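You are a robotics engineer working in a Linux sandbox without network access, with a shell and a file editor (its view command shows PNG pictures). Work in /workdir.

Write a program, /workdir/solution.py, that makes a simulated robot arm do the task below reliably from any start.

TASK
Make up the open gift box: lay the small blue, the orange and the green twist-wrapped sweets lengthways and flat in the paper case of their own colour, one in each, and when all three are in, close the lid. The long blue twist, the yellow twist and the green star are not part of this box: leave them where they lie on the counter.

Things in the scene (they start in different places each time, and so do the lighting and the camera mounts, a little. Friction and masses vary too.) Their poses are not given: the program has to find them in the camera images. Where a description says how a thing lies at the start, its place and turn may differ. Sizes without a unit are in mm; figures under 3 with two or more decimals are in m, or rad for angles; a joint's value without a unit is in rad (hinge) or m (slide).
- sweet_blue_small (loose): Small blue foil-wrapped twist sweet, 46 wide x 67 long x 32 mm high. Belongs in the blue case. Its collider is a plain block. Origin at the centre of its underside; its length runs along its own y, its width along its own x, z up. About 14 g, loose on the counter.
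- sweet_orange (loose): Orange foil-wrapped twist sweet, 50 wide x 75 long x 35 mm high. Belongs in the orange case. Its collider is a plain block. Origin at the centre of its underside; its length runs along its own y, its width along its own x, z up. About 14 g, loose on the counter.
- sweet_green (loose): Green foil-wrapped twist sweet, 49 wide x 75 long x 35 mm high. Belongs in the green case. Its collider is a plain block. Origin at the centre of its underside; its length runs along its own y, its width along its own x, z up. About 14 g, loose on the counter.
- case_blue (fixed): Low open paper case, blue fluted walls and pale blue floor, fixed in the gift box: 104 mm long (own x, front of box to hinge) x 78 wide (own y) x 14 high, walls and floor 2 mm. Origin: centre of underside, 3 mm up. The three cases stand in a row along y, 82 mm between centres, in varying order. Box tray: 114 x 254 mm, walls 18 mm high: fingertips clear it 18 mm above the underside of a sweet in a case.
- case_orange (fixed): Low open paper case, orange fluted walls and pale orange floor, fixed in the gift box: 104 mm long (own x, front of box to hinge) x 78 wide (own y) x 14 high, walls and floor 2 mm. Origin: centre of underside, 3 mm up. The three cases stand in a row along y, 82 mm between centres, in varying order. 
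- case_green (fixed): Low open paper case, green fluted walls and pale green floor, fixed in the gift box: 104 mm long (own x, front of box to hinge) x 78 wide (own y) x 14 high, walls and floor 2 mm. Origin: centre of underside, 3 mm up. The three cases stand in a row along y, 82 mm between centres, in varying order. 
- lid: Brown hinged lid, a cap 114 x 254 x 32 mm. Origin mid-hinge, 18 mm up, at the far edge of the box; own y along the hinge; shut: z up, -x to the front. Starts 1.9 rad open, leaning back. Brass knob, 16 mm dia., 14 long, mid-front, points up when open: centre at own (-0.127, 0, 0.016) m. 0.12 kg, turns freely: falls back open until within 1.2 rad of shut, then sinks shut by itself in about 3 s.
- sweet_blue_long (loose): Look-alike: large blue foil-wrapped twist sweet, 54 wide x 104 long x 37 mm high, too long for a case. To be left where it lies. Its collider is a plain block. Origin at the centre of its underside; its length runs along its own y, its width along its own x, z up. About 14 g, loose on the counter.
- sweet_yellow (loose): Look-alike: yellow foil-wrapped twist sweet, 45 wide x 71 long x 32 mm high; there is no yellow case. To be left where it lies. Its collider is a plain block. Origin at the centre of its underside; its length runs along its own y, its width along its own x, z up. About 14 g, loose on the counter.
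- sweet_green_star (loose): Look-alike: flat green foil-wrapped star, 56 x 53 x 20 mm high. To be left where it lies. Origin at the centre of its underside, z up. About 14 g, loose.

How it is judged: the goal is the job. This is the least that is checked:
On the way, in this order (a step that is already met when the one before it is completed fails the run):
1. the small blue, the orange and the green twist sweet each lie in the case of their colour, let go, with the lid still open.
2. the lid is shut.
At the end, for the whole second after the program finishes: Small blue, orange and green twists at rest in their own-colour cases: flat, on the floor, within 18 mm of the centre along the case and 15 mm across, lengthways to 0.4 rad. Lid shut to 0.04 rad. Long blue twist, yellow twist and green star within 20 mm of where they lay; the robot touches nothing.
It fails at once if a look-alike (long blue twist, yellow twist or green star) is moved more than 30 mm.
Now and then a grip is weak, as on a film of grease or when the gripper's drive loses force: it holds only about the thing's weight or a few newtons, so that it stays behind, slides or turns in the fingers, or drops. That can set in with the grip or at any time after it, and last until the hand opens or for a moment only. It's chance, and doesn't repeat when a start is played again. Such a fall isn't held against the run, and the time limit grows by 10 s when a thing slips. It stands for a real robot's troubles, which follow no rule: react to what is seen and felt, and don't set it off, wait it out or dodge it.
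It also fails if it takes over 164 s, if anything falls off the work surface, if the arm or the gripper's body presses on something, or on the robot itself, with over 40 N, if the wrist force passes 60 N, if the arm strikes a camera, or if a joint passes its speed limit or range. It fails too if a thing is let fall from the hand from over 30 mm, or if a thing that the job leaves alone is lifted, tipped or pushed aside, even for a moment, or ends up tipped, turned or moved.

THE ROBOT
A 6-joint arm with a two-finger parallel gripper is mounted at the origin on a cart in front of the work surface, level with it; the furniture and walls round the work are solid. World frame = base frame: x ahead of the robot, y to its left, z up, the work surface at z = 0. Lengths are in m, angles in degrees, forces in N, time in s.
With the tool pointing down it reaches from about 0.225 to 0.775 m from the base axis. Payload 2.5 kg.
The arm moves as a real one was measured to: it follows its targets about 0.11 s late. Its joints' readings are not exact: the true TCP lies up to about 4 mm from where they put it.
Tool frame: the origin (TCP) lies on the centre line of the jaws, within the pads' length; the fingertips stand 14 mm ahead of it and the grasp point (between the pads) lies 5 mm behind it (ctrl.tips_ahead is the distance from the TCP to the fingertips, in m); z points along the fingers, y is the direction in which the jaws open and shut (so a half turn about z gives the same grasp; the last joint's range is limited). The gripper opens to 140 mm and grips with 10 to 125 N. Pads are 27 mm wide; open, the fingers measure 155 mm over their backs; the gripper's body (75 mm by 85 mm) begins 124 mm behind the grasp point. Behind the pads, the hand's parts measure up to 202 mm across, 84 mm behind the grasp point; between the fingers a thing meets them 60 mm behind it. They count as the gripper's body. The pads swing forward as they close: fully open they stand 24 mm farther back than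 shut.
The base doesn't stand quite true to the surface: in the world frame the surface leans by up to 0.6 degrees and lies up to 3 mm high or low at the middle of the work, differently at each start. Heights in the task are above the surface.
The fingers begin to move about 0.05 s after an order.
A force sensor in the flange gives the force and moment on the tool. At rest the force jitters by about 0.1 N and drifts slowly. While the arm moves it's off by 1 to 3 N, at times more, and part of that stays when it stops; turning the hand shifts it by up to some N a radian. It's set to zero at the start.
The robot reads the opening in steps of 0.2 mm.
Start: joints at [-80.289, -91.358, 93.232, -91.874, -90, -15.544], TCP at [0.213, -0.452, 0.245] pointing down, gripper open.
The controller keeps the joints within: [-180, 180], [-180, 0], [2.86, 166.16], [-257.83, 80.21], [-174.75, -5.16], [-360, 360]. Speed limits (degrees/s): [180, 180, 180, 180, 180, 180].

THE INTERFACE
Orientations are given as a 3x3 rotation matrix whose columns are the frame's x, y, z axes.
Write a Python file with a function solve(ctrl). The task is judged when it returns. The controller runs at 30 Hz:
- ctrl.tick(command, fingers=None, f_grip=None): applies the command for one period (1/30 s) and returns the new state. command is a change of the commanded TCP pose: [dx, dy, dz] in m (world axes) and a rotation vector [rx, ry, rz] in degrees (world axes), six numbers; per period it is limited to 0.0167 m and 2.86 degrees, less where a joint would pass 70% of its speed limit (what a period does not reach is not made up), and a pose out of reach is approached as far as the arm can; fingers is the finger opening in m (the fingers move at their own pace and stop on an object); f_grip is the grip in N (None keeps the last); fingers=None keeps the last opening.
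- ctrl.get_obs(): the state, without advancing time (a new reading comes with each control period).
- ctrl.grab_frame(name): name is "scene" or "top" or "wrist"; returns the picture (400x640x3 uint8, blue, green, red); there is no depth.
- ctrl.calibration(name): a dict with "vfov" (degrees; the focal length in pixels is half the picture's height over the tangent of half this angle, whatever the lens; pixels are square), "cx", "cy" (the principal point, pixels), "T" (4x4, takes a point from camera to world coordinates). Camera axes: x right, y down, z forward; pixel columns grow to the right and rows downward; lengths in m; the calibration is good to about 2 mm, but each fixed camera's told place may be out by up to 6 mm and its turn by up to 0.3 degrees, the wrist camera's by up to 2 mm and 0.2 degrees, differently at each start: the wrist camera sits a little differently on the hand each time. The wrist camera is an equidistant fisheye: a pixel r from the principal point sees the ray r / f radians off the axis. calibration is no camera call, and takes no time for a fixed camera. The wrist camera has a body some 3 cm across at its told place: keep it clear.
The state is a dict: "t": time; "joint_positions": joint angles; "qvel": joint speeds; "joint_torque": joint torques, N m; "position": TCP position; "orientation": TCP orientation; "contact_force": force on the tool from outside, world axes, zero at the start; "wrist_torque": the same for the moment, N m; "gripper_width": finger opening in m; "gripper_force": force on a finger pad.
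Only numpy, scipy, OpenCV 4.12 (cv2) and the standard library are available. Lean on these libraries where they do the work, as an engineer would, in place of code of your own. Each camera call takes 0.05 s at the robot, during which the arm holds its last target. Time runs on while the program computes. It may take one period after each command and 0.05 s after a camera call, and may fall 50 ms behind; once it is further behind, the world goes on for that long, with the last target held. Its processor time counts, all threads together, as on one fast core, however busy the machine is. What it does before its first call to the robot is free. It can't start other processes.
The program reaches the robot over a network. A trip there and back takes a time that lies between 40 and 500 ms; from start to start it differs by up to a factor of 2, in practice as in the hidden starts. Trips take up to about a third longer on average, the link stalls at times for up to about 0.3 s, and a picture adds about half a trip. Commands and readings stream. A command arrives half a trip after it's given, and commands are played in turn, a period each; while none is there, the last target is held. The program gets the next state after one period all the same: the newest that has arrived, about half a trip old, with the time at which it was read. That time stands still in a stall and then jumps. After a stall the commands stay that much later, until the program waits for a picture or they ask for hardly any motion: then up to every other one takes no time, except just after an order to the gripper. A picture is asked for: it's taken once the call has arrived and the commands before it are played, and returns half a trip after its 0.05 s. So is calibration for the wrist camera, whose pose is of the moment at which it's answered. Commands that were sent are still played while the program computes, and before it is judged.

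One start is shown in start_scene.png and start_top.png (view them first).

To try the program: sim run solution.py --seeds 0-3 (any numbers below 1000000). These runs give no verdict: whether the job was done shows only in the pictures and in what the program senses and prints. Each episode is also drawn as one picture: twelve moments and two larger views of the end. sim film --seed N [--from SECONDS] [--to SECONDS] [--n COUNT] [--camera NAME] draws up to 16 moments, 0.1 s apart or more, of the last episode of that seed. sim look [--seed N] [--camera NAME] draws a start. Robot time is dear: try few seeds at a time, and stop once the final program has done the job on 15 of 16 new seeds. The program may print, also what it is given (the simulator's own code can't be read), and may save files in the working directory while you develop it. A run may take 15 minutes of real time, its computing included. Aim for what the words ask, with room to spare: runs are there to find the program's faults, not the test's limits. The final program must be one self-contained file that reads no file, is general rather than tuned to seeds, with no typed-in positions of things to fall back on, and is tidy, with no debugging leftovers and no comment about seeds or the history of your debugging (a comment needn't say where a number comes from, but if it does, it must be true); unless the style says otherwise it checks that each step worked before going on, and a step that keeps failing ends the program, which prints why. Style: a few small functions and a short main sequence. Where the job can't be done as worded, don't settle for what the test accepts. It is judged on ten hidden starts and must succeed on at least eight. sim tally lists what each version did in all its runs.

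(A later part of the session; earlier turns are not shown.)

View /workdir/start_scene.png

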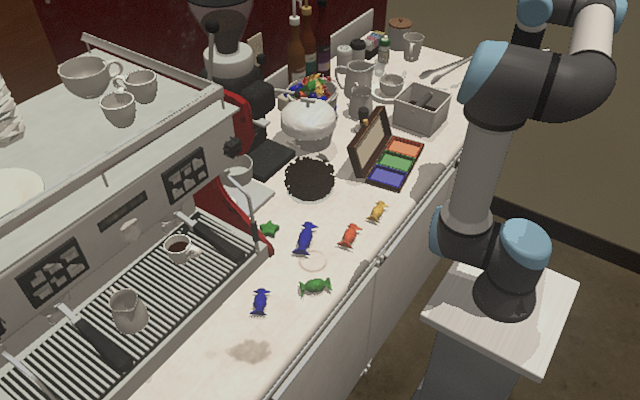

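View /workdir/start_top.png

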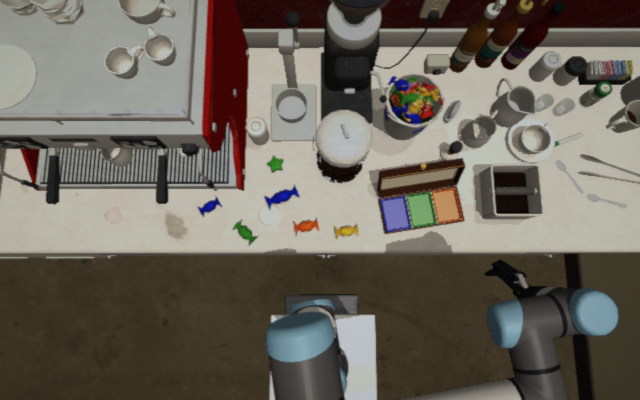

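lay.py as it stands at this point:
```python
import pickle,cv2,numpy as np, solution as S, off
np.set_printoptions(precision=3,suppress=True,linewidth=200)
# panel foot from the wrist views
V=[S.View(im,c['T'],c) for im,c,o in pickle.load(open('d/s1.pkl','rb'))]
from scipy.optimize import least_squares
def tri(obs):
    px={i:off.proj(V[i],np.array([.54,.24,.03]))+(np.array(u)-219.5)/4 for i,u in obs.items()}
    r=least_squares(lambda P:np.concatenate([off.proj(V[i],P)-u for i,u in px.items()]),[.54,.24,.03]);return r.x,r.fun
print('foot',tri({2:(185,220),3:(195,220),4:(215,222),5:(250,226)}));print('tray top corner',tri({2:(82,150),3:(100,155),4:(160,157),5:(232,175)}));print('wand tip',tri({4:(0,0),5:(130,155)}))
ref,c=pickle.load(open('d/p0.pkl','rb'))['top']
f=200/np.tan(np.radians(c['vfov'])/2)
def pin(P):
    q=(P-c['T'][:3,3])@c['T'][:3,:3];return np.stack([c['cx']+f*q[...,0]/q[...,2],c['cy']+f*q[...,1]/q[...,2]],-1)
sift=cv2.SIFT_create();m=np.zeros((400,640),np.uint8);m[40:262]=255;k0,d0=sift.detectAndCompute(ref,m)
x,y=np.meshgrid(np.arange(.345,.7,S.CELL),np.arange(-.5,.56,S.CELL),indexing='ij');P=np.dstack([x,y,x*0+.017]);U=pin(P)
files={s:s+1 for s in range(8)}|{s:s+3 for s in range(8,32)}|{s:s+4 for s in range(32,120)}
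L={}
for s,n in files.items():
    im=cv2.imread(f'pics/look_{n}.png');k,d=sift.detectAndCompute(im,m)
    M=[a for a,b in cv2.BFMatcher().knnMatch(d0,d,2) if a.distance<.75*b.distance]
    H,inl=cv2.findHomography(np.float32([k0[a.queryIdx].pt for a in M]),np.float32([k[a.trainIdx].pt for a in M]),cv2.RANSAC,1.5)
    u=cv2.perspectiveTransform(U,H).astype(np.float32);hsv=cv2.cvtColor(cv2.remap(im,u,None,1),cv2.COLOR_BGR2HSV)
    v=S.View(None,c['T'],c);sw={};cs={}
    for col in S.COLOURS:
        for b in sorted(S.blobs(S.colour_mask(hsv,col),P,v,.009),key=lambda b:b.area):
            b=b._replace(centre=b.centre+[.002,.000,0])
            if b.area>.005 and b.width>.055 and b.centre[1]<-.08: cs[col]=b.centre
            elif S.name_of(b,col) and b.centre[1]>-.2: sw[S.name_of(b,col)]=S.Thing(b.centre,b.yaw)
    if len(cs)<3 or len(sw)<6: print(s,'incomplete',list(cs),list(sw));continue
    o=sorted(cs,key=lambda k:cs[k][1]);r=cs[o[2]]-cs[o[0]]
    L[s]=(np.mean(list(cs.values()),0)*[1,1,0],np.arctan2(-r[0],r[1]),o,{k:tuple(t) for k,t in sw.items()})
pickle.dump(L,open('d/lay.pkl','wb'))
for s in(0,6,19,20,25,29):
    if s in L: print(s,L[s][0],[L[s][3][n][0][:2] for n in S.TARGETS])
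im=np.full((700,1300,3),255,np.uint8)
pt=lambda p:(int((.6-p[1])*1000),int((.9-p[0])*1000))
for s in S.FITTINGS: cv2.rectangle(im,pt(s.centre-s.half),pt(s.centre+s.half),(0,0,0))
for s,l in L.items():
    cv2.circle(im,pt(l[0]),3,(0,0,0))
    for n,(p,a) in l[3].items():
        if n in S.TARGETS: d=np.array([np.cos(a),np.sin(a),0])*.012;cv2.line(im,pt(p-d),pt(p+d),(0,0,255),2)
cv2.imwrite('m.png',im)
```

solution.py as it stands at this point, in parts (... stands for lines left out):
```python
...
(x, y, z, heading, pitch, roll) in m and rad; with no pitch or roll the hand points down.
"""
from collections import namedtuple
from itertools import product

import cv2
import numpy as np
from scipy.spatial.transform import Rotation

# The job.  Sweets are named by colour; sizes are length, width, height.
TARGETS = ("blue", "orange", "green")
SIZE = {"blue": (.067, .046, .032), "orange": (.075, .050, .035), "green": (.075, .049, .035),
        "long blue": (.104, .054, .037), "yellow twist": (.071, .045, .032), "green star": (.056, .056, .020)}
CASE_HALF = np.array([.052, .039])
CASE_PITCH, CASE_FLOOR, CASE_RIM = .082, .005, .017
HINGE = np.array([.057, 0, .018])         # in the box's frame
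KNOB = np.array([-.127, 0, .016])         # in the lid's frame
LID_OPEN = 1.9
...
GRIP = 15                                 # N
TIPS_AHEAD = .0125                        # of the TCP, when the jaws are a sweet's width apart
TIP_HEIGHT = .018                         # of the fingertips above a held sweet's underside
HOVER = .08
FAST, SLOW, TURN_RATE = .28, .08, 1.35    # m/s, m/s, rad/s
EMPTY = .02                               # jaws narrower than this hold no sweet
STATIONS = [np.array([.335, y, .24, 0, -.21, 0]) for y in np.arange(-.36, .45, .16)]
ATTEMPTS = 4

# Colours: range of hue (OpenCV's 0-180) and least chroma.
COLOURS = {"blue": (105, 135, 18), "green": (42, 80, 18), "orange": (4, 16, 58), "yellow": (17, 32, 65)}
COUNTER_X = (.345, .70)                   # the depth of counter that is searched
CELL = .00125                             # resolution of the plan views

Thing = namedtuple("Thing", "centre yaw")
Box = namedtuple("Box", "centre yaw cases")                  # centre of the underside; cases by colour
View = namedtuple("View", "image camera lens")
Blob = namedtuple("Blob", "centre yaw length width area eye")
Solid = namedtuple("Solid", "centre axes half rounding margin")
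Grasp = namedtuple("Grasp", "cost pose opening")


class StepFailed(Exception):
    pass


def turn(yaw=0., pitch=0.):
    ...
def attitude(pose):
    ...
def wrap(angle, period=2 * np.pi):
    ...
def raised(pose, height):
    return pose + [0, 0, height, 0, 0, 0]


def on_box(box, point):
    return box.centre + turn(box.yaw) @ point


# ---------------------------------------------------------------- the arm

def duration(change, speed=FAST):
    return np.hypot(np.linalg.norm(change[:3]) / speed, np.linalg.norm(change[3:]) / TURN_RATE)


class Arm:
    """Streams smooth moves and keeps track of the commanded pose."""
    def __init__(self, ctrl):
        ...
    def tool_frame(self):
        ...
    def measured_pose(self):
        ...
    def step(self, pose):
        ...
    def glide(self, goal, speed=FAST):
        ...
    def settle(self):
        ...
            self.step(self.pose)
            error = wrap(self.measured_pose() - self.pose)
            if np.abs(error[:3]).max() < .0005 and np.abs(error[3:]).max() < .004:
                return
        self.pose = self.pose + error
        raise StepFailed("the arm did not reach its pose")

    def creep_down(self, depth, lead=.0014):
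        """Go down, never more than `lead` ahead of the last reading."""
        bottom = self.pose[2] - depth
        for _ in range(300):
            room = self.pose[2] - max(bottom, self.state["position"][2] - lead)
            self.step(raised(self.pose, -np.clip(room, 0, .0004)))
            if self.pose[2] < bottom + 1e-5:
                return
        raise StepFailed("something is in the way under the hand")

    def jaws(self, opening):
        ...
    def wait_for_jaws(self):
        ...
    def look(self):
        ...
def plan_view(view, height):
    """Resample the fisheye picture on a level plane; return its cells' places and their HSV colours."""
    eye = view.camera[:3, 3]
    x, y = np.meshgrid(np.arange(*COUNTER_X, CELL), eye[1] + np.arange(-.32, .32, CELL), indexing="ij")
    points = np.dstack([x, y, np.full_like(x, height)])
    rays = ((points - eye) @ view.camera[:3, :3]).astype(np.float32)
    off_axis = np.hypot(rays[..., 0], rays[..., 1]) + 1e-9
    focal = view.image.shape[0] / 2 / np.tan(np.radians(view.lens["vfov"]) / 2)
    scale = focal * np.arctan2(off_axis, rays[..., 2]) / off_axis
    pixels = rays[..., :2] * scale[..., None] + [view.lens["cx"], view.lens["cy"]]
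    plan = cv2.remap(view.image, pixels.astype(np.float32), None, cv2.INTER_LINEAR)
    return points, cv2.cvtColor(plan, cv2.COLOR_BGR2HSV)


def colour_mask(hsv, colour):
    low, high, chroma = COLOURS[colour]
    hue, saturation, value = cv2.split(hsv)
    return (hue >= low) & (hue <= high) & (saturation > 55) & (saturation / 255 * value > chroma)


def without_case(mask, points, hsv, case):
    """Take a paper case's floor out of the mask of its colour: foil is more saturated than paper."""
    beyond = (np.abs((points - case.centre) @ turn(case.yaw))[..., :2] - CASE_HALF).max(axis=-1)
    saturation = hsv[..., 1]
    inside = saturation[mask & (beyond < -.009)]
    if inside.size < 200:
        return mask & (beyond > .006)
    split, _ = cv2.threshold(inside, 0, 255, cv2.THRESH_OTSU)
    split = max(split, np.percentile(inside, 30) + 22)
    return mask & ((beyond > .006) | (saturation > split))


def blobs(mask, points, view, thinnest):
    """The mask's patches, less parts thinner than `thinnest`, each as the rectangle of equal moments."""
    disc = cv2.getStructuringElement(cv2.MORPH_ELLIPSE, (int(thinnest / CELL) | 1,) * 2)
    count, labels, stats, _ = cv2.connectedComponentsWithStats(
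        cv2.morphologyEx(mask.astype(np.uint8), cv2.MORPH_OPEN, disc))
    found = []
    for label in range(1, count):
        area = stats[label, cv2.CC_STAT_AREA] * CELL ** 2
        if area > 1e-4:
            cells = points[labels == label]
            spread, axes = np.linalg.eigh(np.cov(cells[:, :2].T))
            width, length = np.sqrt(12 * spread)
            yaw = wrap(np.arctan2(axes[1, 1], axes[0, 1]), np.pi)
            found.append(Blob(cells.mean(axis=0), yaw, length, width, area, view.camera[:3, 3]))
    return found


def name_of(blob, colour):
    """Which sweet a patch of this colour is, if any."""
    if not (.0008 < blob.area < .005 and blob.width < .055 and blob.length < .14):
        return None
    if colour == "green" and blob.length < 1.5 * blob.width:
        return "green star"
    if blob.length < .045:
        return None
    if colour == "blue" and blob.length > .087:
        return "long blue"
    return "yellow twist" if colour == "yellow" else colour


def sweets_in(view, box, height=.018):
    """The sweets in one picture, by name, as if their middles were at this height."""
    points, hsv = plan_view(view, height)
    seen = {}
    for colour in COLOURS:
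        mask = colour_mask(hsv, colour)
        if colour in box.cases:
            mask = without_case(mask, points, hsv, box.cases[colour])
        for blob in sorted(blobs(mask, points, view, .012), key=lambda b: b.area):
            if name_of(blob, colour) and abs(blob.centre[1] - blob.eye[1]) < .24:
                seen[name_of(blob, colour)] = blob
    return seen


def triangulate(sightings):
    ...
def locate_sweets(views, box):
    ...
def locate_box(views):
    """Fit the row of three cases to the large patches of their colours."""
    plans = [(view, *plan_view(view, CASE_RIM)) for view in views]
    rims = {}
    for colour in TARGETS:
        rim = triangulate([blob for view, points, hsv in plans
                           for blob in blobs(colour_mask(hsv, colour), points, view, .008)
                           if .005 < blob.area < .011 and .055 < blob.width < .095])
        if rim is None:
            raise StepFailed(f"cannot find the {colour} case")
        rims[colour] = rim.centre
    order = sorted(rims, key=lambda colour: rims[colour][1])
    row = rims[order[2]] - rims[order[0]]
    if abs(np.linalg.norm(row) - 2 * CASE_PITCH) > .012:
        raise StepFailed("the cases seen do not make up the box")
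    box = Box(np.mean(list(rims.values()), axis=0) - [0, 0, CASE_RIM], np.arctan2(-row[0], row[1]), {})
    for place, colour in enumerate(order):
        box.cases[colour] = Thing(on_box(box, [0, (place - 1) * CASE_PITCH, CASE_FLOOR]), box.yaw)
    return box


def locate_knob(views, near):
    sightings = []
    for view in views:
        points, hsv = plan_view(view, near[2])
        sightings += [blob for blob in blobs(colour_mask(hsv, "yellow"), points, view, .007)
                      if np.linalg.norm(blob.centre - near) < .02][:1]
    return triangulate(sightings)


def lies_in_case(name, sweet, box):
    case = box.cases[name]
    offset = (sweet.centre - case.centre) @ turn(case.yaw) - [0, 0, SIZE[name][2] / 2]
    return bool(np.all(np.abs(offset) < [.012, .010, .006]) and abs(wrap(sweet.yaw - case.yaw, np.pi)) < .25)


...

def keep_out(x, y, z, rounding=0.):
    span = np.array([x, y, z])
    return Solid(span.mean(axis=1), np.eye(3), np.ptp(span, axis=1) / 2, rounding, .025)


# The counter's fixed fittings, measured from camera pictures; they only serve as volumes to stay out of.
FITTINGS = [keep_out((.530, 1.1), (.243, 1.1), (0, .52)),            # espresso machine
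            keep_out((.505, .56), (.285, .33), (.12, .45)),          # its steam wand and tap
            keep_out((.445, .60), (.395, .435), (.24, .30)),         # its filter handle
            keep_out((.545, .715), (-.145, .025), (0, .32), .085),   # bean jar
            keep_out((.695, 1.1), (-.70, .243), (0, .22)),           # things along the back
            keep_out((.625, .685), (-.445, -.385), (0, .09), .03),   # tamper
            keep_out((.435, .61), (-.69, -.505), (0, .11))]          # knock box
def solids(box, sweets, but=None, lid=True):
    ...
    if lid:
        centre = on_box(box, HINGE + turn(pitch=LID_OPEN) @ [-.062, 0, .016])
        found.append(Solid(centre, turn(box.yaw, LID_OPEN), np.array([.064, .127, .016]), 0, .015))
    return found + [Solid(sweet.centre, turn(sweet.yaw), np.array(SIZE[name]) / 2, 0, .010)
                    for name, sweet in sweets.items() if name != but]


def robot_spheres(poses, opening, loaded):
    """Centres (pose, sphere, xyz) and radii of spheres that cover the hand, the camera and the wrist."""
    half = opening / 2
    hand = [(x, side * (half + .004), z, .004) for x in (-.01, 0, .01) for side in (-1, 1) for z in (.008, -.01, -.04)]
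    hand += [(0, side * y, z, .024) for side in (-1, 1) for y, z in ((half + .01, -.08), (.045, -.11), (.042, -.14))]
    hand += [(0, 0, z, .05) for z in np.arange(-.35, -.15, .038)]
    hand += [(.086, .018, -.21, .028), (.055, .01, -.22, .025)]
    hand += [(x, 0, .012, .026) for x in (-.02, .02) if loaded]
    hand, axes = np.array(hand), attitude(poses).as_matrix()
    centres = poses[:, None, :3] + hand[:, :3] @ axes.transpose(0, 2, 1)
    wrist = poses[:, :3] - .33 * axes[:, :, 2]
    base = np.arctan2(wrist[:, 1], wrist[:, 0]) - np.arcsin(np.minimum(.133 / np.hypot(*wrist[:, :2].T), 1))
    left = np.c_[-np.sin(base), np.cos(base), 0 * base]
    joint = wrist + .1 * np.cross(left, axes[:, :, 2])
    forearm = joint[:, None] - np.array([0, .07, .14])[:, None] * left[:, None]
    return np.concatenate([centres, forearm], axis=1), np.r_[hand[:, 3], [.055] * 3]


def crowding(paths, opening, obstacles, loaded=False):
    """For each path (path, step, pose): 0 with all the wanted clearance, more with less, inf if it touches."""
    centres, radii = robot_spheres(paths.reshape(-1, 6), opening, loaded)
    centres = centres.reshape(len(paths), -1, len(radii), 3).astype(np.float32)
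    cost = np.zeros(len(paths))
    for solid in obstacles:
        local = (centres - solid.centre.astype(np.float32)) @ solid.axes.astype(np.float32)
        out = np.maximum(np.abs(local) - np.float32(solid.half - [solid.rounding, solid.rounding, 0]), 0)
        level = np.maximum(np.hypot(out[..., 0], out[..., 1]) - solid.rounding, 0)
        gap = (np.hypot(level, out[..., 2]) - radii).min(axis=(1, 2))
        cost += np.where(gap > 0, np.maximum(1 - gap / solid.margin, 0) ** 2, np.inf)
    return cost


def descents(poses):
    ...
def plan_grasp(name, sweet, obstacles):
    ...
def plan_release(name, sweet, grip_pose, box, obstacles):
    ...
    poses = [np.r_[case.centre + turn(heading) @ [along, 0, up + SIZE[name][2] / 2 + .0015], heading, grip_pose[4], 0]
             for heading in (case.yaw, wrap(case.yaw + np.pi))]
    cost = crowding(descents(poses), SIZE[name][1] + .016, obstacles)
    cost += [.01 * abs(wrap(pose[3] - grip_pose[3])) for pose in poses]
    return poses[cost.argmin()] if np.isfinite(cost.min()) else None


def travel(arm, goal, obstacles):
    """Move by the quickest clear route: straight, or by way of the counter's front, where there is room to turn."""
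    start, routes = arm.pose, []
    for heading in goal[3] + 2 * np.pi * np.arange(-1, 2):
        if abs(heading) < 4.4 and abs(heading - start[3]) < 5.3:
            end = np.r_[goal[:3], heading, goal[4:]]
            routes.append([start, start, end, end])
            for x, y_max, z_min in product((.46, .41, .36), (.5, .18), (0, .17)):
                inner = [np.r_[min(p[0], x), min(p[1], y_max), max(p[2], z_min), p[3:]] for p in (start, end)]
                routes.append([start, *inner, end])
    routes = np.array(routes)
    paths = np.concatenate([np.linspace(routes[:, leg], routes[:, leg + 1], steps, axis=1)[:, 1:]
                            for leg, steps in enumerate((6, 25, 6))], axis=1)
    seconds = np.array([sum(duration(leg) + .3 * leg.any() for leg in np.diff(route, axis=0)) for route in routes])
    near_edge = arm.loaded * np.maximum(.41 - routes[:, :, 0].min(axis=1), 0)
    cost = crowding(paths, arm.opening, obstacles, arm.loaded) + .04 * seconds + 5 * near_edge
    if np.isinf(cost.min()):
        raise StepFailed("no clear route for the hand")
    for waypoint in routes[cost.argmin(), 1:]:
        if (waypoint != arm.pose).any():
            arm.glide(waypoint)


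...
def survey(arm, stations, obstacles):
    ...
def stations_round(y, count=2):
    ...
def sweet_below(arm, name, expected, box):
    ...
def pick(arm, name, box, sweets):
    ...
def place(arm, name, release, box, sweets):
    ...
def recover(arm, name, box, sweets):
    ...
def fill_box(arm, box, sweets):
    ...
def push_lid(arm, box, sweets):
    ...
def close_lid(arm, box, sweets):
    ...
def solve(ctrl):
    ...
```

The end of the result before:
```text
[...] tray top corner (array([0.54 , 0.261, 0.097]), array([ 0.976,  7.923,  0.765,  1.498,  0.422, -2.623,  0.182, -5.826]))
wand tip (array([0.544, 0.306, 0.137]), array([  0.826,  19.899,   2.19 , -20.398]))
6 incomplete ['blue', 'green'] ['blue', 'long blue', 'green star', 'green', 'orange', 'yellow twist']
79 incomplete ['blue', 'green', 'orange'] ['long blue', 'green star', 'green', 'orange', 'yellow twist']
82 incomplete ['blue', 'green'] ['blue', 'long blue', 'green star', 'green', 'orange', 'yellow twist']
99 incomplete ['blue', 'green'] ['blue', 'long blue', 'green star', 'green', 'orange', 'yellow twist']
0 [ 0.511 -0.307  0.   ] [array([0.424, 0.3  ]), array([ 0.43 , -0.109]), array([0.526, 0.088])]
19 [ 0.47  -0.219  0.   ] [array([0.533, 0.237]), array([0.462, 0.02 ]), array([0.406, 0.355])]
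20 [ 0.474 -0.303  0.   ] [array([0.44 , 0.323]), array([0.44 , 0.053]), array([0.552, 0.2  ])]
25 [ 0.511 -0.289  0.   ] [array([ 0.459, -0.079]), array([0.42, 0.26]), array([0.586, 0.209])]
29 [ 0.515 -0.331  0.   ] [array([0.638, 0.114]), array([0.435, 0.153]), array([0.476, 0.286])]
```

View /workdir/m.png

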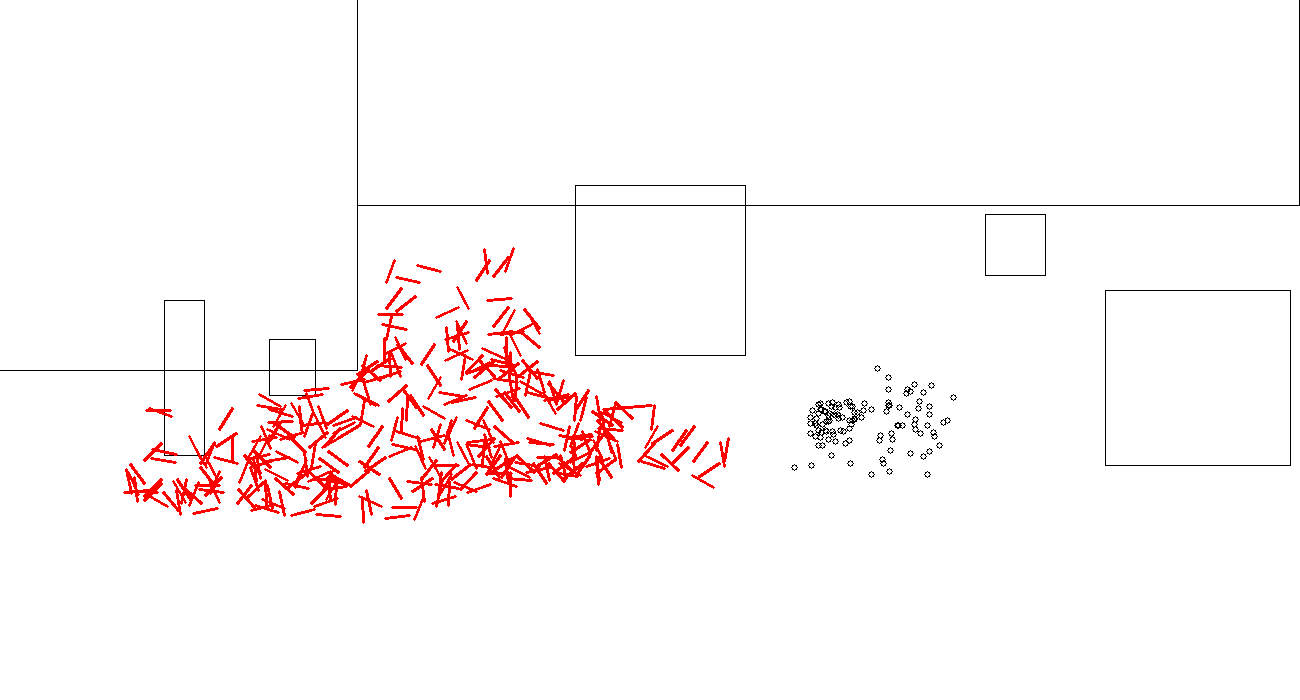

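```bash
cd /workdir; sed -i 's/b.centre+\[.002,.000,0\]/b.centre+[-.004,.001,0]/' lay.py; python3 - <<'E'
s=open('solution.py').read()
def rep(a,b):
    global s
    assert s.count(a)==1,(a,s.count(a)); s=s.replace(a,b)
def between(a,b,new):
    global s
    i=s.index(a);j=s.index(b,i);s=s[:i]+new+s[j:]
rep("from scipy.spatial","from scipy.optimize import least_squares\nfrom scipy.spatial")
rep('''"centre yaw cases")                  # centre of the underside; cases by colour''','''"centre yaw cases slope")    # middle of the underside, cases by colour, the counter's slope''')
rep('''"cost pose opening")''','''"cost path opening")       # path: poses from the grip up to the hover''')
rep('''# ---------------------------------------------------------------- the arm
''','''def counter_height(box, point):
    return box.centre[2] + box.slope @ (point - box.centre)[:2]


# ---------------------------------------------------------------- the arm
''')
between("    def creep_down","    def jaws",'''    def touch_down(self, depth, lead=.0012):
        """Creep down until something is felt, never more than `lead` ahead of the last reading."""
        bottom, forces = self.pose[2] - depth, []
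        for _ in range(600):
            room = self.pose[2] - max(bottom, self.state["position"][2] - lead)
            self.step(raised(self.pose, -np.clip(room, 0, .0003)))
            forces.append(self.state["contact_force"][2])
            if min(forces[-2:]) > np.median(forces) + 3 or self.state["position"][2] < bottom + .0003:
                break
        self.glide(raised(self.pose, self.state["position"][2] + .0003 - self.pose[2]))

''')
rep('''    return points, cv2.cvtColor(plan, cv2.COLOR_BGR2HSV)''','''    white = np.percentile(plan[::6, ::6].reshape(-1, 3), 75, axis=0)
    return points, cv2.cvtColor(cv2.transform(plan, np.diag(white.mean() / white)), cv2.COLOR_BGR2HSV)''')
rep('''def colour_mask(hsv, colour):
''','''def colour_mask(hsv, colour, paper=False):
    """Where a colour is.  Pale paper in bright light is allowed a higher hue than foil."""
''')
rep("(hue <= high) &","(hue <= high + 6 * paper) &")
between("def without_case","def blobs",'''def opened(mask, thinnest):
    """The mask less its parts that are thinner than this."""
    disc = cv2.getStructuringElement(cv2.MORPH_ELLIPSE, (int(thinnest / CELL) | 1,) * 2)
    return cv2.morphologyEx(mask.astype(np.uint8), cv2.MORPH_OPEN, disc) > 0


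def without_case(points, hsv, colour, case):
    """The mask of a colour less its paper case, whose floor is paler than foil and whose walls are thin."""
    beyond = (np.abs((points - case.centre) @ turn(case.yaw))[..., :2] - CASE_HALF).max(axis=-1)
    mask, saturation = colour_mask(hsv, colour), hsv[..., 1]
    inside = saturation[colour_mask(hsv, colour, paper=True) & (beyond < -.009)]
    split = 255
    if inside.size > 200:
        split = max(cv2.threshold(inside, 0, 255, cv2.THRESH_OTSU)[0], np.percentile(inside, 30) + 22)
    away = mask & (beyond > .012)
    return away | opened(away | (mask & (saturation > split)), .012)


''')
between("def blobs","    found = []",'''def blobs(mask, points, view, thinnest):
    """The mask's patches, each as the rectangle of equal moments."""
    count, labels, stats, _ = cv2.connectedComponentsWithStats(opened(mask, thinnest).astype(np.uint8))
''')
rep('''        mask = colour_mask(hsv, colour)
        if colour in box.cases:
            mask = without_case(mask, points, hsv, box.cases[colour])
        for blob in sorted(blobs(mask, points, view, .012)''','''        mask = without_case(points, hsv, colour, box.cases[colour]) if colour in TARGETS else colour_mask(hsv, colour)
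        for blob in sorted(blobs(mask, points, view, .004)''')
rep("blob.length > .087","blob.length > .092")
rep("blobs(colour_mask(hsv, colour), points, view, .008)","blobs(colour_mask(hsv, colour, paper=True), points, view, .008)")
between("    box = Box(np.mean","def locate_knob",'''    box = Box(np.mean(list(rims.values()), axis=0) - [0, 0, CASE_RIM], np.arctan2(-row[0], row[1]), {}, np.zeros(2))
    for place, colour in enumerate(order):
        box.cases[colour] = Thing(on_box(box, [0, (place - 1) * CASE_PITCH, CASE_FLOOR]), box.yaw)
    return box


def levelled(box, sweets):
    """Put the box on the nearly level plane that best fits it and the sweets on the counter."""
    points = np.array([box.centre] + [s.centre - [0, 0, SIZE[name][2] / 2] for name, s in sweets.items()])
    rows = np.c_[np.ones(len(points)), (points - box.centre)[:, :2]]
    fit = least_squares(lambda p: np.r_[rows @ p - points[:, 2], .25 * p], np.zeros(3), loss="cauchy", f_scale=.003).x
    rise = [0, 0, fit[0] - box.centre[2]]
    cases = {colour: Thing(case.centre + rise, case.yaw) for colour, case in box.cases.items()}
    return Box(box.centre + rise, box.yaw, cases, fit[1:])


def resting(sweets, box):
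    """Set the sweets' heights by what they lie on, unless they are perched on the box's walls."""
    result = {}
    for name, sweet in sweets.items():
        height = counter_height(box, sweet.centre) + SIZE[name][2] / 2
        if np.all(np.abs((sweet.centre - box.centre) @ turn(box.yaw))[:2] < [.08, .15]):
            height = sweet.centre[2] if sweet.centre[2] > height + CASE_FLOOR + .007 else height + CASE_FLOOR
        result[name] = Thing(np.r_[sweet.centre[:2], height], sweet.yaw)
    return result


''')
rep("[.012, .010, .006]","[.012, .010, .007]")
rep("(.243, 1.1), (0, .52)),            #","(.243, 1.1), (.05, .52)),          #")
between("def robot_spheres","    hand, axes =",'''def robot_spheres(poses, opening, loaded):
    """Centres (pose, sphere, xyz) and radii of spheres that cover the hand, the camera and the wrist."""
    half = opening / 2
    hand = [(x, side * (half + .004), z, .004) for x in (-.01, 0, .01) for side in (-1, 1) for z in (.008, -.01, -.04)]
    hand += [(0, side * y, z, .024) for side in (-1, 1) for y, z in ((half + .01, -.08), (.045, -.11), (.042, -.14))]
    hand += [(0, 0, z, .05) for z in np.arange(-.35, -.15, .038)]
    hand += [(.086, .018, -.21, .028), (.055, .01, -.22, .025)]
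    hand += [(x, 0, .012, .026) for x in (-.02, .02) if loaded]
''')
between("def crowding","def travel",'''def gaps(centres, radii, solid):
    """The least distance from a solid for each set of spheres (set, step, sphere, xyz)."""
    local = (centres - solid.centre).astype(np.float32) @ solid.axes.astype(np.float32)
    out = np.maximum(np.abs(local) - np.float32(solid.half - [solid.rounding, solid.rounding, 0]), 0)
    level = np.maximum(np.hypot(out[..., 0], out[..., 1]) - solid.rounding, 0)
    return (np.hypot(level, out[..., 2]) - radii).min(axis=(1, 2))


def crowding(paths, opening, obstacles, loaded=False):
    """For each path (path, step, pose): 0 with all the wanted clearance, more with less, inf if it touches."""
    centres, radii = robot_spheres(paths.reshape(-1, 6), opening, loaded)
    centres = centres.reshape(len(paths), -1, len(radii), 3)
    share = np.array([gaps(centres, radii, solid) / solid.margin for solid in obstacles])
    return np.where(share > 0, np.maximum(1 - share, 0) ** 2, np.inf).sum(axis=0)


def descents(poses):
    return np.stack([raised(np.array(poses), height) for height in np.linspace(0, HOVER, 4)], axis=1)


def way_out(name, sweet, obstacles):
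    """The shortest slide along its length after which a sweet can rise without catching on anything."""
    slides = np.outer([0, -.02, .02, -.035, .035, -.05, .05], turn(sweet.yaw)[:, 0])
    top = np.array(list(product(np.linspace(-.5, .5, 7), (-.5, 0, .5), [.5]))) * SIZE[name] @ turn(sweet.yaw).T
    centres = sweet.centre + slides[:, None, None] + np.outer([0, .025, .05], [0, 0, 1])[:, None] + top
    gap = np.min([gaps(centres, 0, solid) for solid in obstacles], axis=0)
    return slides[np.minimum(gap, .006).argmax()] if gaps(centres, 0, FITTINGS[0])[0] < .006 else slides[0]


def plan_grasp(name, sweet, obstacles):
    """The best grip across a sweet's width: upright where there is room, else leaning away from what is near."""
    _, width, height = SIZE[name]
    options = []
    for flip, pitch, roll, shift in product((0, np.pi), np.linspace(-.8, .8, 9), (0, -.15, .15), (0, -.01, .01, -.02, .02)):
        tips = sweet.centre + turn(sweet.yaw) @ [shift, 0, TIP_HEIGHT - height / 2 + .006 * abs(np.sin(pitch))]
        options.append([*tips, wrap(sweet.yaw + flip), pitch, roll, shift])
    poses, shift = np.array(options)[:, :6], np.array(options)[:, 6]
    poses[:, :3] -= TIPS_AHEAD * attitude(poses).as_matrix()[:, :, 2]
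    effort = np.abs(poses[:, 3:]) @ [.01, .25, 2] + 1000 * shift ** 2
    slide = way_out(name, sweet, obstacles)
    paths = descents(poses + np.r_[slide, 0, 0, 0])
    paths = np.concatenate([poses[:, None], raised(paths[:, :1], .004), paths[:, 1:]], axis=1)
    grasps = []
    for spare, penalty in ((.022, 0), (.014, .2)):
        cost = effort + penalty + crowding(paths, width + spare, obstacles)
        grasps.append(Grasp(cost.min(), paths[cost.argmin()][[0, 1, -1]], width + spare))
    return min(grasps, key=lambda grasp: grasp.cost)


def plan_release(name, sweet, grip_pose, box, obstacles):
    """The hand pose that holds the sweet level on the middle of its case's floor."""
    case = box.cases[name]
    along, _, up = (grip_pose[:3] - sweet.centre) @ turn(grip_pose[3])
    poses = [np.r_[case.centre + turn(heading) @ [along, 0, up + SIZE[name][2] / 2], heading, grip_pose[4], 0]
             for heading in (case.yaw, wrap(case.yaw + np.pi))]
    cost = crowding(descents(poses), SIZE[name][1] + .016, obstacles)
    cost += [.01 * abs(wrap(pose[3] - grip_pose[3])) for pose in poses]
    if np.isinf(cost.min()):
        raise StepFailed("no room for the hand at the case")
    return poses[cost.argmin()]


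''')
open('solution.py','w').write(s)
E
python3 lay.py >/dev/null; cat > mc.py <<'E'
import pickle,time,numpy as np, solution as S
np.set_printoptions(precision=0,suppress=True,linewidth=200)
L=pickle.load(open('d/lay.pkl','rb'));C=[]
for s,(c,yaw,o,sw) in L.items():
    box=S.Box(c,yaw,{},np.zeros(2))
    for i,k in enumerate(o): box.cases[k]=S.Thing(S.on_box(box,[0,(i-1)*.082,.005]),yaw)
    sw=S.resting({k:S.Thing(*v) for k,v in sw.items()},box);todo=list(S.TARGETS)
    while todo:
        t=time.time();G={n:S.plan_grasp(n,sw[n],S.solids(box,sw,but=n)) for n in todo};n=min(G,key=lambda n:G[n].cost);g=G[n];dt=(time.time()-t)/len(todo);todo.remove(n)
        ob=S.solids(box,sw,but=n);C.append(g.cost)
        try: r=S.plan_release(n,sw[n],g.path[0],box,ob);rc=S.crowding(S.descents([r]),.066,ob)[0]
        except S.StepFailed: rc=np.inf
        if g.cost>.7 or rc>.3:
            ce,ra=S.robot_spheres(np.linspace(g.path[1],g.path[2],5),g.opening,False);gp=np.array([S.gaps(ce[None],ra,o)[0] for o in ob])*1e3
            print(s,n,'%.2f %.2f'%(g.cost,rc),sw[n].centre[:2]*1e3,np.degrees(g.path[0][3:]),round(g.opening,3),'slide',(g.path[1]-g.path[0])[:2]*1e3,'fit',gp[:5],'box',gp[7:9],'sw',gp[9:].min().round())
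        sw[n]=S.Thing(box.cases[n].centre+[0,0,.017],yaw)
print(len(C),np.histogram(np.minimum(C,9),[0,.1,.3,.7,1.2,2,8,10])[0],dt)
E
OMP_NUM_THREADS=1 python3 mc.py
```

```text
3 green 1.33 0.00 [529. 220.] [123. -11.  -9.] 0.071 slide [ 19. -29.] fit [  9.  49. 159.  49.  80.] box [270. 196.] sw 38.0
Traceback (most recent call last):
  File "/workdir/mc.py", line 11, in <module>
    try: r=S.plan_release(n,sw[n],g.path[0],box,ob);rc=S.crowding(S.descents([r]),.066,ob)[0]
           ~~~~~~~~~~~~~~^^^^^^^^^^^^^^^^^^^^^^^^^^
  File "/workdir/solution.py", line 412, in plan_release
    case = box.cases[name]
           ~~~~~~~~~^^^^^^
KeyError: 'orange'
```

```bash
cd /workdir; wc solution.py; sed -i "s/for i,k in enumerate(o): box/for i,k in enumerate([k.replace('yellow','orange') for k in o]): box/" mc.py; OMP_NUM_THREADS=1 python3 mc.py
```

```text
  588  3408 27747 solution.py
3 green 1.33 0.00 [529. 220.] [123. -11.  -9.] 0.071 slide [ 19. -29.] fit [  9.  49. 159.  49.  80.] box [270. 196.] sw 38.0
13 orange 0.93 0.17 [466. 257.] [-61. -34.   9.] 0.072 slide [0. 0.] fit [ 25.   8.  29. 260. 192.] box [322. 361.] sw 112.0
16 orange 0.01 inf [453. 121.] [-84.   0.   0.] 0.072 slide [0. 0.] fit [ 94. 122. 224.  95. 172.] box [248. 234.] sw 53.0
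19 blue 0.73 0.47 [527. 238.] [-14. -46.   0.] 0.068 slide [-48.  12.] fit [ 44.  20.  82. 232. 214.] box [292. 334.] sw 37.0
24 blue 1.32 0.02 [476. 264.] [-54. -23.   9.] 0.068 slide [0. 0.] fit [ 22.   3.  39. 237. 193.] box [409. 411.] sw 54.0
29 green 1.50 0.50 [470. 287.] [-83.  46.   9.] 0.071 slide [0. 0.] fit [ 13.  10. 170.  55. 158.] box [235. 265.] sw 22.0
31 green inf 0.47 [566. 212.] [-14. -46.   0.] 0.071 slide [34. -9.] fit [-24. -10.  98. 138.  78.] box [310. 322.] sw 35.0
32 orange inf 0.47 [505. 284.] [-83. -46.   0.] 0.072 slide [-6. 50.] fit [-32.   5. -50. 316. 177.] box [483. 494.] sw 167.0
33 orange 0.66 0.47 [515. 243.] [-27. -46.   0.] 0.072 slide [-45.  23.] fit [ 43.  20.  56. 256. 217.] box [344. 373.] sw 136.0
34 blue 1.54 0.47 [515. 242.] [-44. -46.   0.] 0.06 slide [-36.  35.] fit [ 35.  12.  19. 285. 212.] box [339. 338.] sw 17.0
39 green inf 0.47 [544. 217.] [ -0. -46.   0.] 0.071 slide [50. -0.] fit [-22.  -1. 116. 144.  94.] box [225. 283.] sw 17.0
46 green 0.72 0.00 [590. 195.] [-51.   0.   9.] 0.071 slide [ 13. -16.] fit [ 28.  83. 185.  20.  38.] box [286. 207.] sw 26.0
48 green 0.21 0.47 [475. 375.] [-31. -46.   0.] 0.071 slide [0. 0.] fit [ 28.  44.  29. 346. 252.] box [448. 447.] sw 19.0
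49 green inf 0.47 [483. 443.] [ 88. -46.   0.] 0.071 slide [0. 0.] fit [-21. -25.  24.  92. 168.] box [232. 176.] sw 134.0
56 green 0.03 0.32 [401. 335.] [-177.    0.    0.] 0.071 slide [0. 0.] fit [ 79.  54.  24. 208. 258.] box [470. 419.] sw 63.0
58 green 0.83 0.00 [575.  69.] [-144.  -11.    9.] 0.071 slide [0. 0.] fit [ 38.  83. 201.   8.  55.] box [146. 143.] sw 70.0
58 orange inf 0.47 [472. 320.] [-89. -46.   0.] 0.072 slide [0. 0.] fit [-29.  -4. -45. 306. 194.] box [398. 421.] sw 52.0
59 green 1.57 0.00 [455. 336.] [-81.   0.   9.] 0.063 slide [0. 0.] fit [ 24.   2.  15. 201. 210.] box [364. 343.] sw 88.0
60 green 1.02 0.17 [472. 256.] [-69.  34.   9.] 0.071 slide [0. 0.] fit [  9.  19. 174.  31. 145.] box [236. 185.] sw 40.0
78 green 0.44 0.47 [530. 211.] [  4. -46.   0.] 0.071 slide [-20.  -1.] fit [ 25.  33. 136. 172. 185.] box [227. 226.] sw 25.0
80 orange 1.81 0.17 [512. 248.] [-80.  34.   9.] 0.072 slide [0. 0.] fit [  1.  44. 197.  19. 114.] box [246. 203.] sw 26.0
81 green inf 0.47 [526. 233.] [-56. -46.   0.] 0.071 slide [ 28. -41.] fit [-24. -30. -26. 161. 102.] box [286. 279.] sw 59.0
85 blue 0.68 0.50 [571.  68.] [ 29. -46.  -9.] 0.068 slide [0. 0.] fit [134. 173. 292.  15. 103.] box [213. 202.] sw 58.0
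88 green 0.34 0.47 [442. 437.] [ 77. -46.   0.] 0.071 slide [0. 0.] fit [ 34.  16.  32. 168. 225.] box [222. 208.] sw 124.0
89 green 0.48 0.47 [454. 375.] [-56. -46.   0.] 0.071 slide [0. 0.] fit [ 43.  72.  15. 380. 261.] box [446. 499.] sw 147.0
97 blue 0.24 0.47 [478. 322.] [-30. -46.   0.] 0.068 slide [0. 0.] fit [ 26.  21.  27. 296. 220.] box [400. 392.] sw 125.0
98 orange 0.21 0.47 [461. 327.] [-31. -46.   0.] 0.072 slide [0. 0.] fit [ 41.  32.  39. 308. 236.] box [372. 406.] sw 94.0
102 green 1.69 0.00 [458. 309.] [-74.   0.   9.] 0.063 slide [0. 0.] fit [ 27.   3.  25. 196. 211.] box [365. 345.] sw 131.0
102 orange inf 0.47 [623. 211.] [-20. -46.   0.] 0.072 slide [19. -7.] fit [-45. -19.  64. 136.  33.] box [254. 267.] sw 16.0
103 orange 0.31 0.47 [433. 375.] [ 77. -46.   0.] 0.072 slide [0. 0.] fit [ 42.  17.  94. 177. 214.] box [242. 227.] sw 41.0
104 blue 1.48 0.47 [494. 331.] [ 62. -46.   0.] 0.068 slide [-10. -18.] fit [ 16.   5. 137. 171. 185.] box [244. 302.] sw 128.0
105 orange 0.34 0.47 [454. 283.] [-51. -46.   0.] 0.072 slide [0. 0.] fit [ 45.  21.  23. 296. 221.] box [341. 359.] sw 135.0
106 green 0.01 0.69 [448. 123.] [82.  0.  0.] 0.071 slide [0. 0.] fit [ 36.  56. 161. 114. 178.] box [329. 331.] sw 58.0
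107 green 1.27 0.50 [482. 440.] [ 70. -46.  -9.] 0.063 slide [0. 0.] fit [ 16.  11.  27. 204. 219.] box [245. 263.] sw 147.0
109 orange inf 0.47 [486. 332.] [ 80. -46.   0.] 0.072 slide [0. 0.] fit [-14.  -4. 118.  98. 152.] box [199. 204.] sw 26.0
111 orange 0.27 0.47 [434. 438.] [ 81. -46.   0.] 0.072 slide [0. 0.] fit [ 37.  19.  31. 162. 226.] box [251. 223.] sw 151.0
114 green inf 0.47 [481. 320.] [ 75. -46.   0.] 0.071 slide [0. 0.] fit [ -2.  -4. 125. 117. 163.] box [230. 200.] sw 57.0
116 green inf 0.47 [497. 290.] [-80. -46.   0.] 0.071 slide [-6. 34.] fit [-18.   3. -53. 312. 181.] box [391. 381.] sw 34.0
118 orange inf 0.47 [596. 207.] [-37. -46.   0.] 0.072 slide [ 28. -21.] fit [-44. -41.  12. 124.  41.] box [253. 253.] sw 36.0
348 [233  65  25   5   9   0  11] 0.07586884498596191
```

```bash
cd /workdir; grep -n "^def \|^class " solution.py | tr '\n' ' '; cat > v3.py <<'E'
import pickle,cv2,numpy as np, solution as S, off
V=[S.View(im,c['T'],c) for im,c,o in pickle.load(open('d/s3.pkl','rb'))]
W=[S.View(im,c['T'],c) for im,c,o in pickle.load(open('d/p1.pkl','rb'))]
F=S.FITTINGS
ims=[off.draw(V[3],F[1:3],3)[:500,:900],off.draw(V[4],F[1:3],3)[:500,300:1200],off.draw(V[5],F[1:3],3)[:500,700:1600],off.draw(W[8],F[1:4],3)[700:,1020:],off.draw(W[12],F[1:3],3)[700:,1020:],off.draw(V[2],F[3:4],3)[:500,500:1400]]
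cv2.imwrite('m.png',np.vstack([np.hstack(ims[i:i+2]) for i in(0,2,4)]))
E
python3 v3.py
```

View /workdir/m.png

```text
47:class StepFailed(Exception): 51:def turn(yaw=0., pitch=0.): 55:def attitude(pose): 59:def wrap(angle, period=2 * np.pi): 63:def raised(pose, height): 67:def on_box(box, point): 71:def counter_height(box, point): 77:def duration(change, speed=FAST): 81:class Arm: 160:def plan_view(view, height): 175:def colour_mask(hsv, colour, paper=False): 182:def opened(mask, thinnest): 188:def without_case(points, hsv, colour, case): 200:def blobs(mask, points, view, thinnest): 215:def name_of(blob, colour): 228:def sweets_in(view, box, height=.018): 240:def triangulate(sightings): 253:def locate_sweets(views, box): 259:def locate_box(views): 280:def levelled(box, sweets): 290:def resting(sweets, box): 301:def locate_knob(views, near): 310:def lies_in_case(name, sweet, box): 318:def keep_out(x, y, z, rounding=0.): 333:def solids(box, sweets, but=None, lid=True): 343:def robot_spheres(poses, opening, loaded): 361:def gaps(centres, radii, solid): 369:def crowding(paths, opening, obstacles, loaded=False): 377:def descents(poses): 381:def way_out(name, sweet, obstacles): 390:def plan_grasp(name, sweet, obstacles): 410:def plan_release(name, sweet, grip_pose, box, obstacles): 423:def travel(arm, goal, obstacles): 448:def survey(arm, stations, obstacles): 459:def stations_round(y, count=2): 463:def sweet_below(arm, name, expected, box): 471:def pick(arm, name, box, sweets): 495:def place(arm, name, release, box, sweets): 515:def recover(arm, name, box, sweets): 530:def fill_box(arm, box, sweets): 547:def push_lid(arm, box, sweets): 564:def close_lid(arm, box, sweets): 575:def solve(ctrl):
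```

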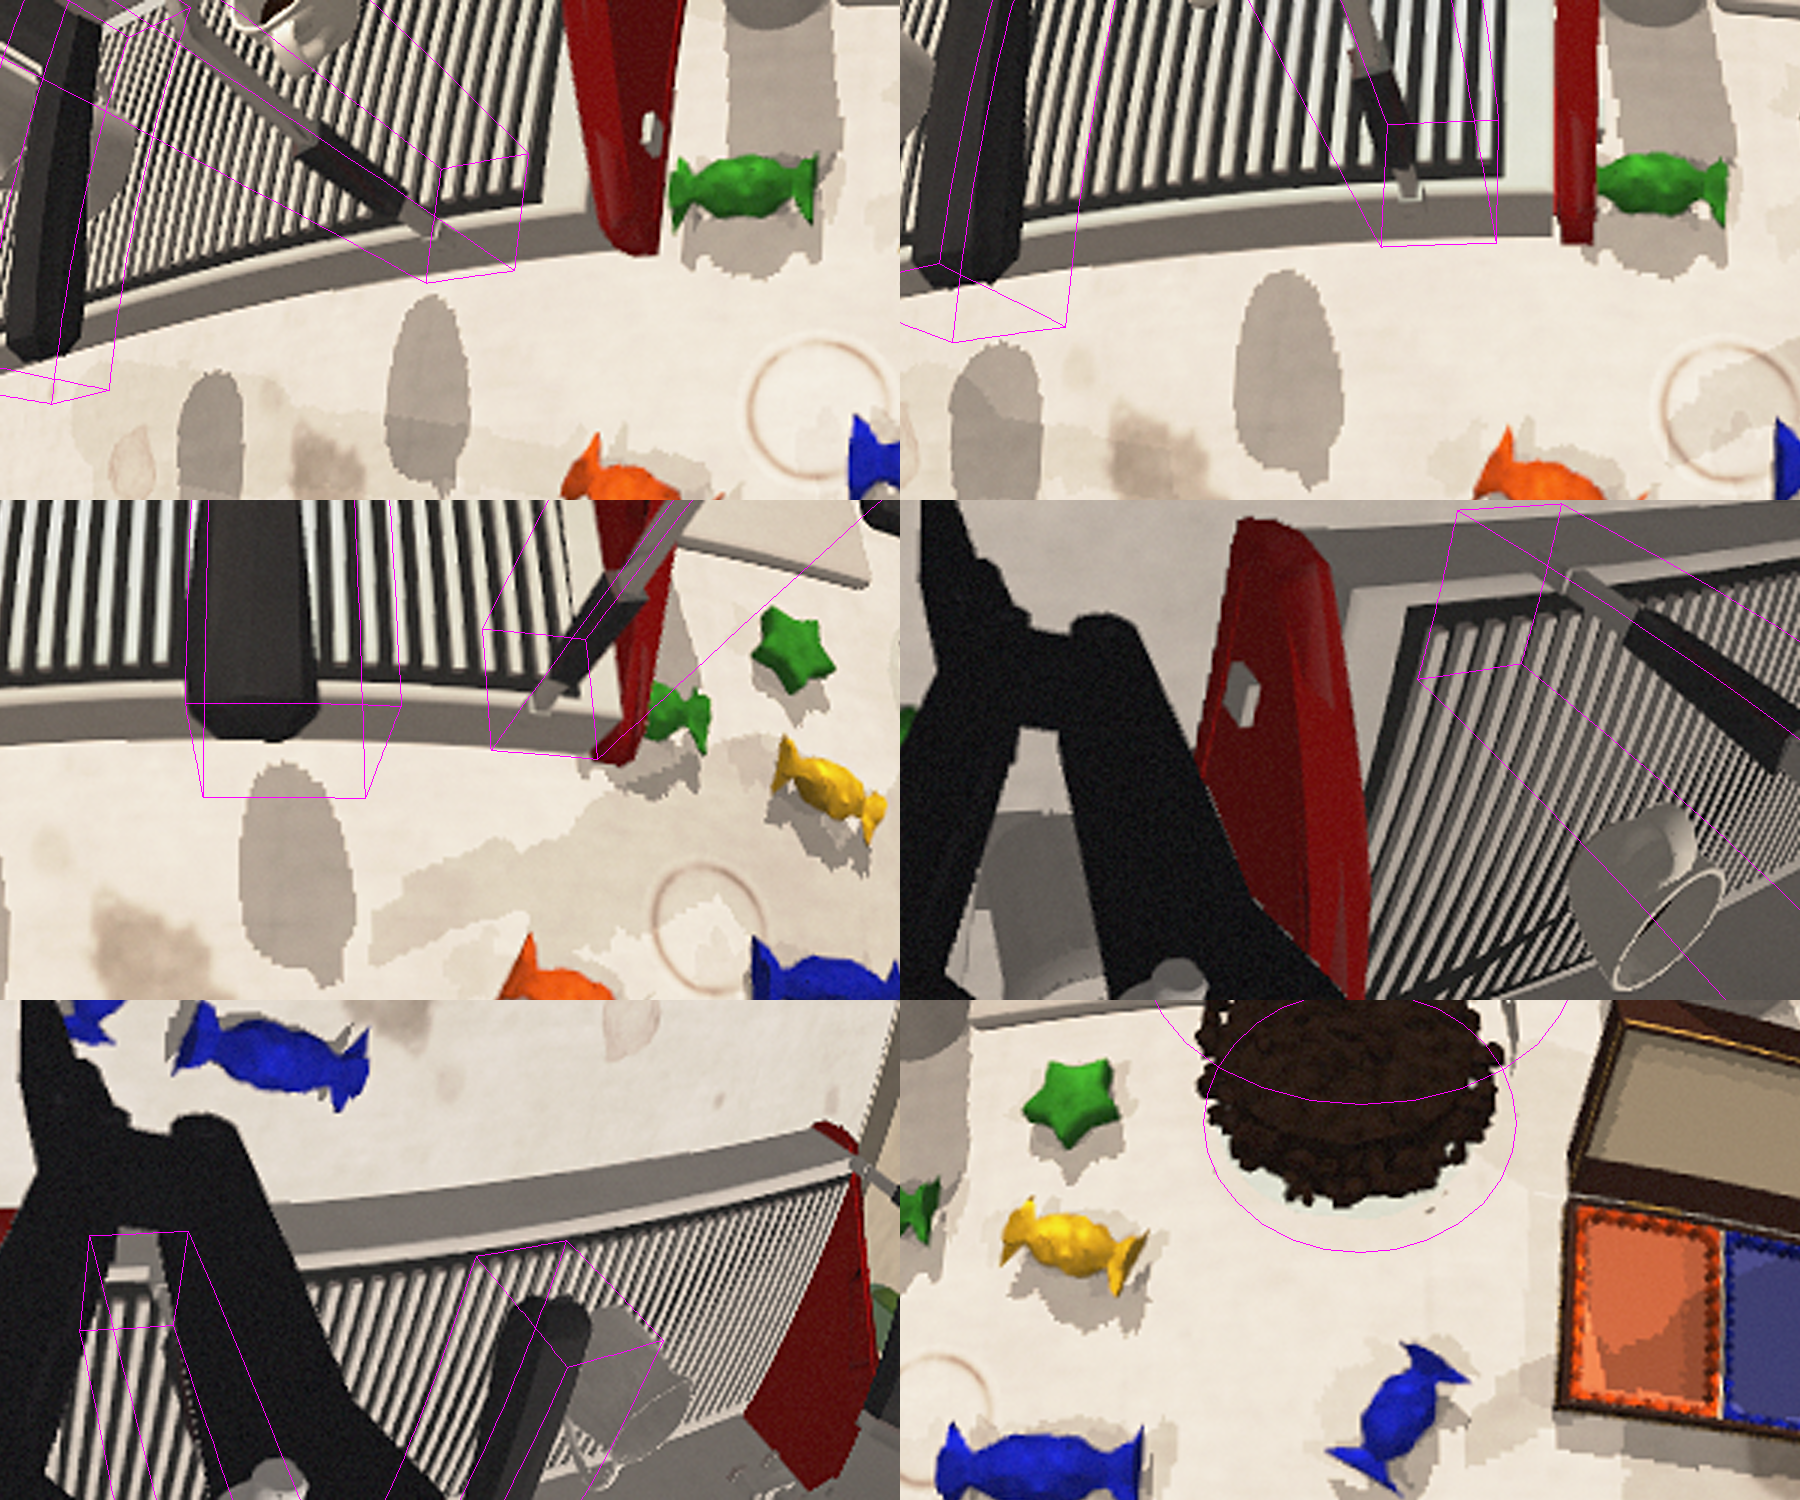

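```bash
cd /workdir; cat > v4.py <<'E'
import pickle,cv2,numpy as np, solution as S, off
from scipy.optimize import least_squares
np.set_printoptions(precision=3,suppress=True)
V=[S.View(im,c['T'],c) for im,c,o in pickle.load(open('d/s3.pkl','rb'))]
def tri(a,b,c):
    px={3:np.array(a)/3-.5,4:(np.array(b)+[300-900,0])/3-.5,5:(np.array(c)+[700,-500])/3-.5}
    r=least_squares(lambda P:np.concatenate([off.proj(V[i],P)-u for i,u in px.items()]),[.54,.3,.1]);return r.x,r.fun
print('tip',tri((432,233),(1410,195),(541,708)));print('sleeve top',tri((308,152),(1370,75),(622,590)));print('handle tip',tri((42,350),(968,280),(252,730)))
E
python3 v4.py
```

```text
tip (array([0.517, 0.315, 0.142]), array([-0.07 ,  1.137,  0.398,  0.033, -0.113, -1.089]))
sleeve top (array([0.519, 0.315, 0.229]), array([ 0.513,  0.04 , -0.699, -0.854,  0.229,  0.837]))
handle tip (array([0.459, 0.423, 0.253]), array([ 1.623,  2.331, -0.945, -0.359,  0.287, -1.305]))
```

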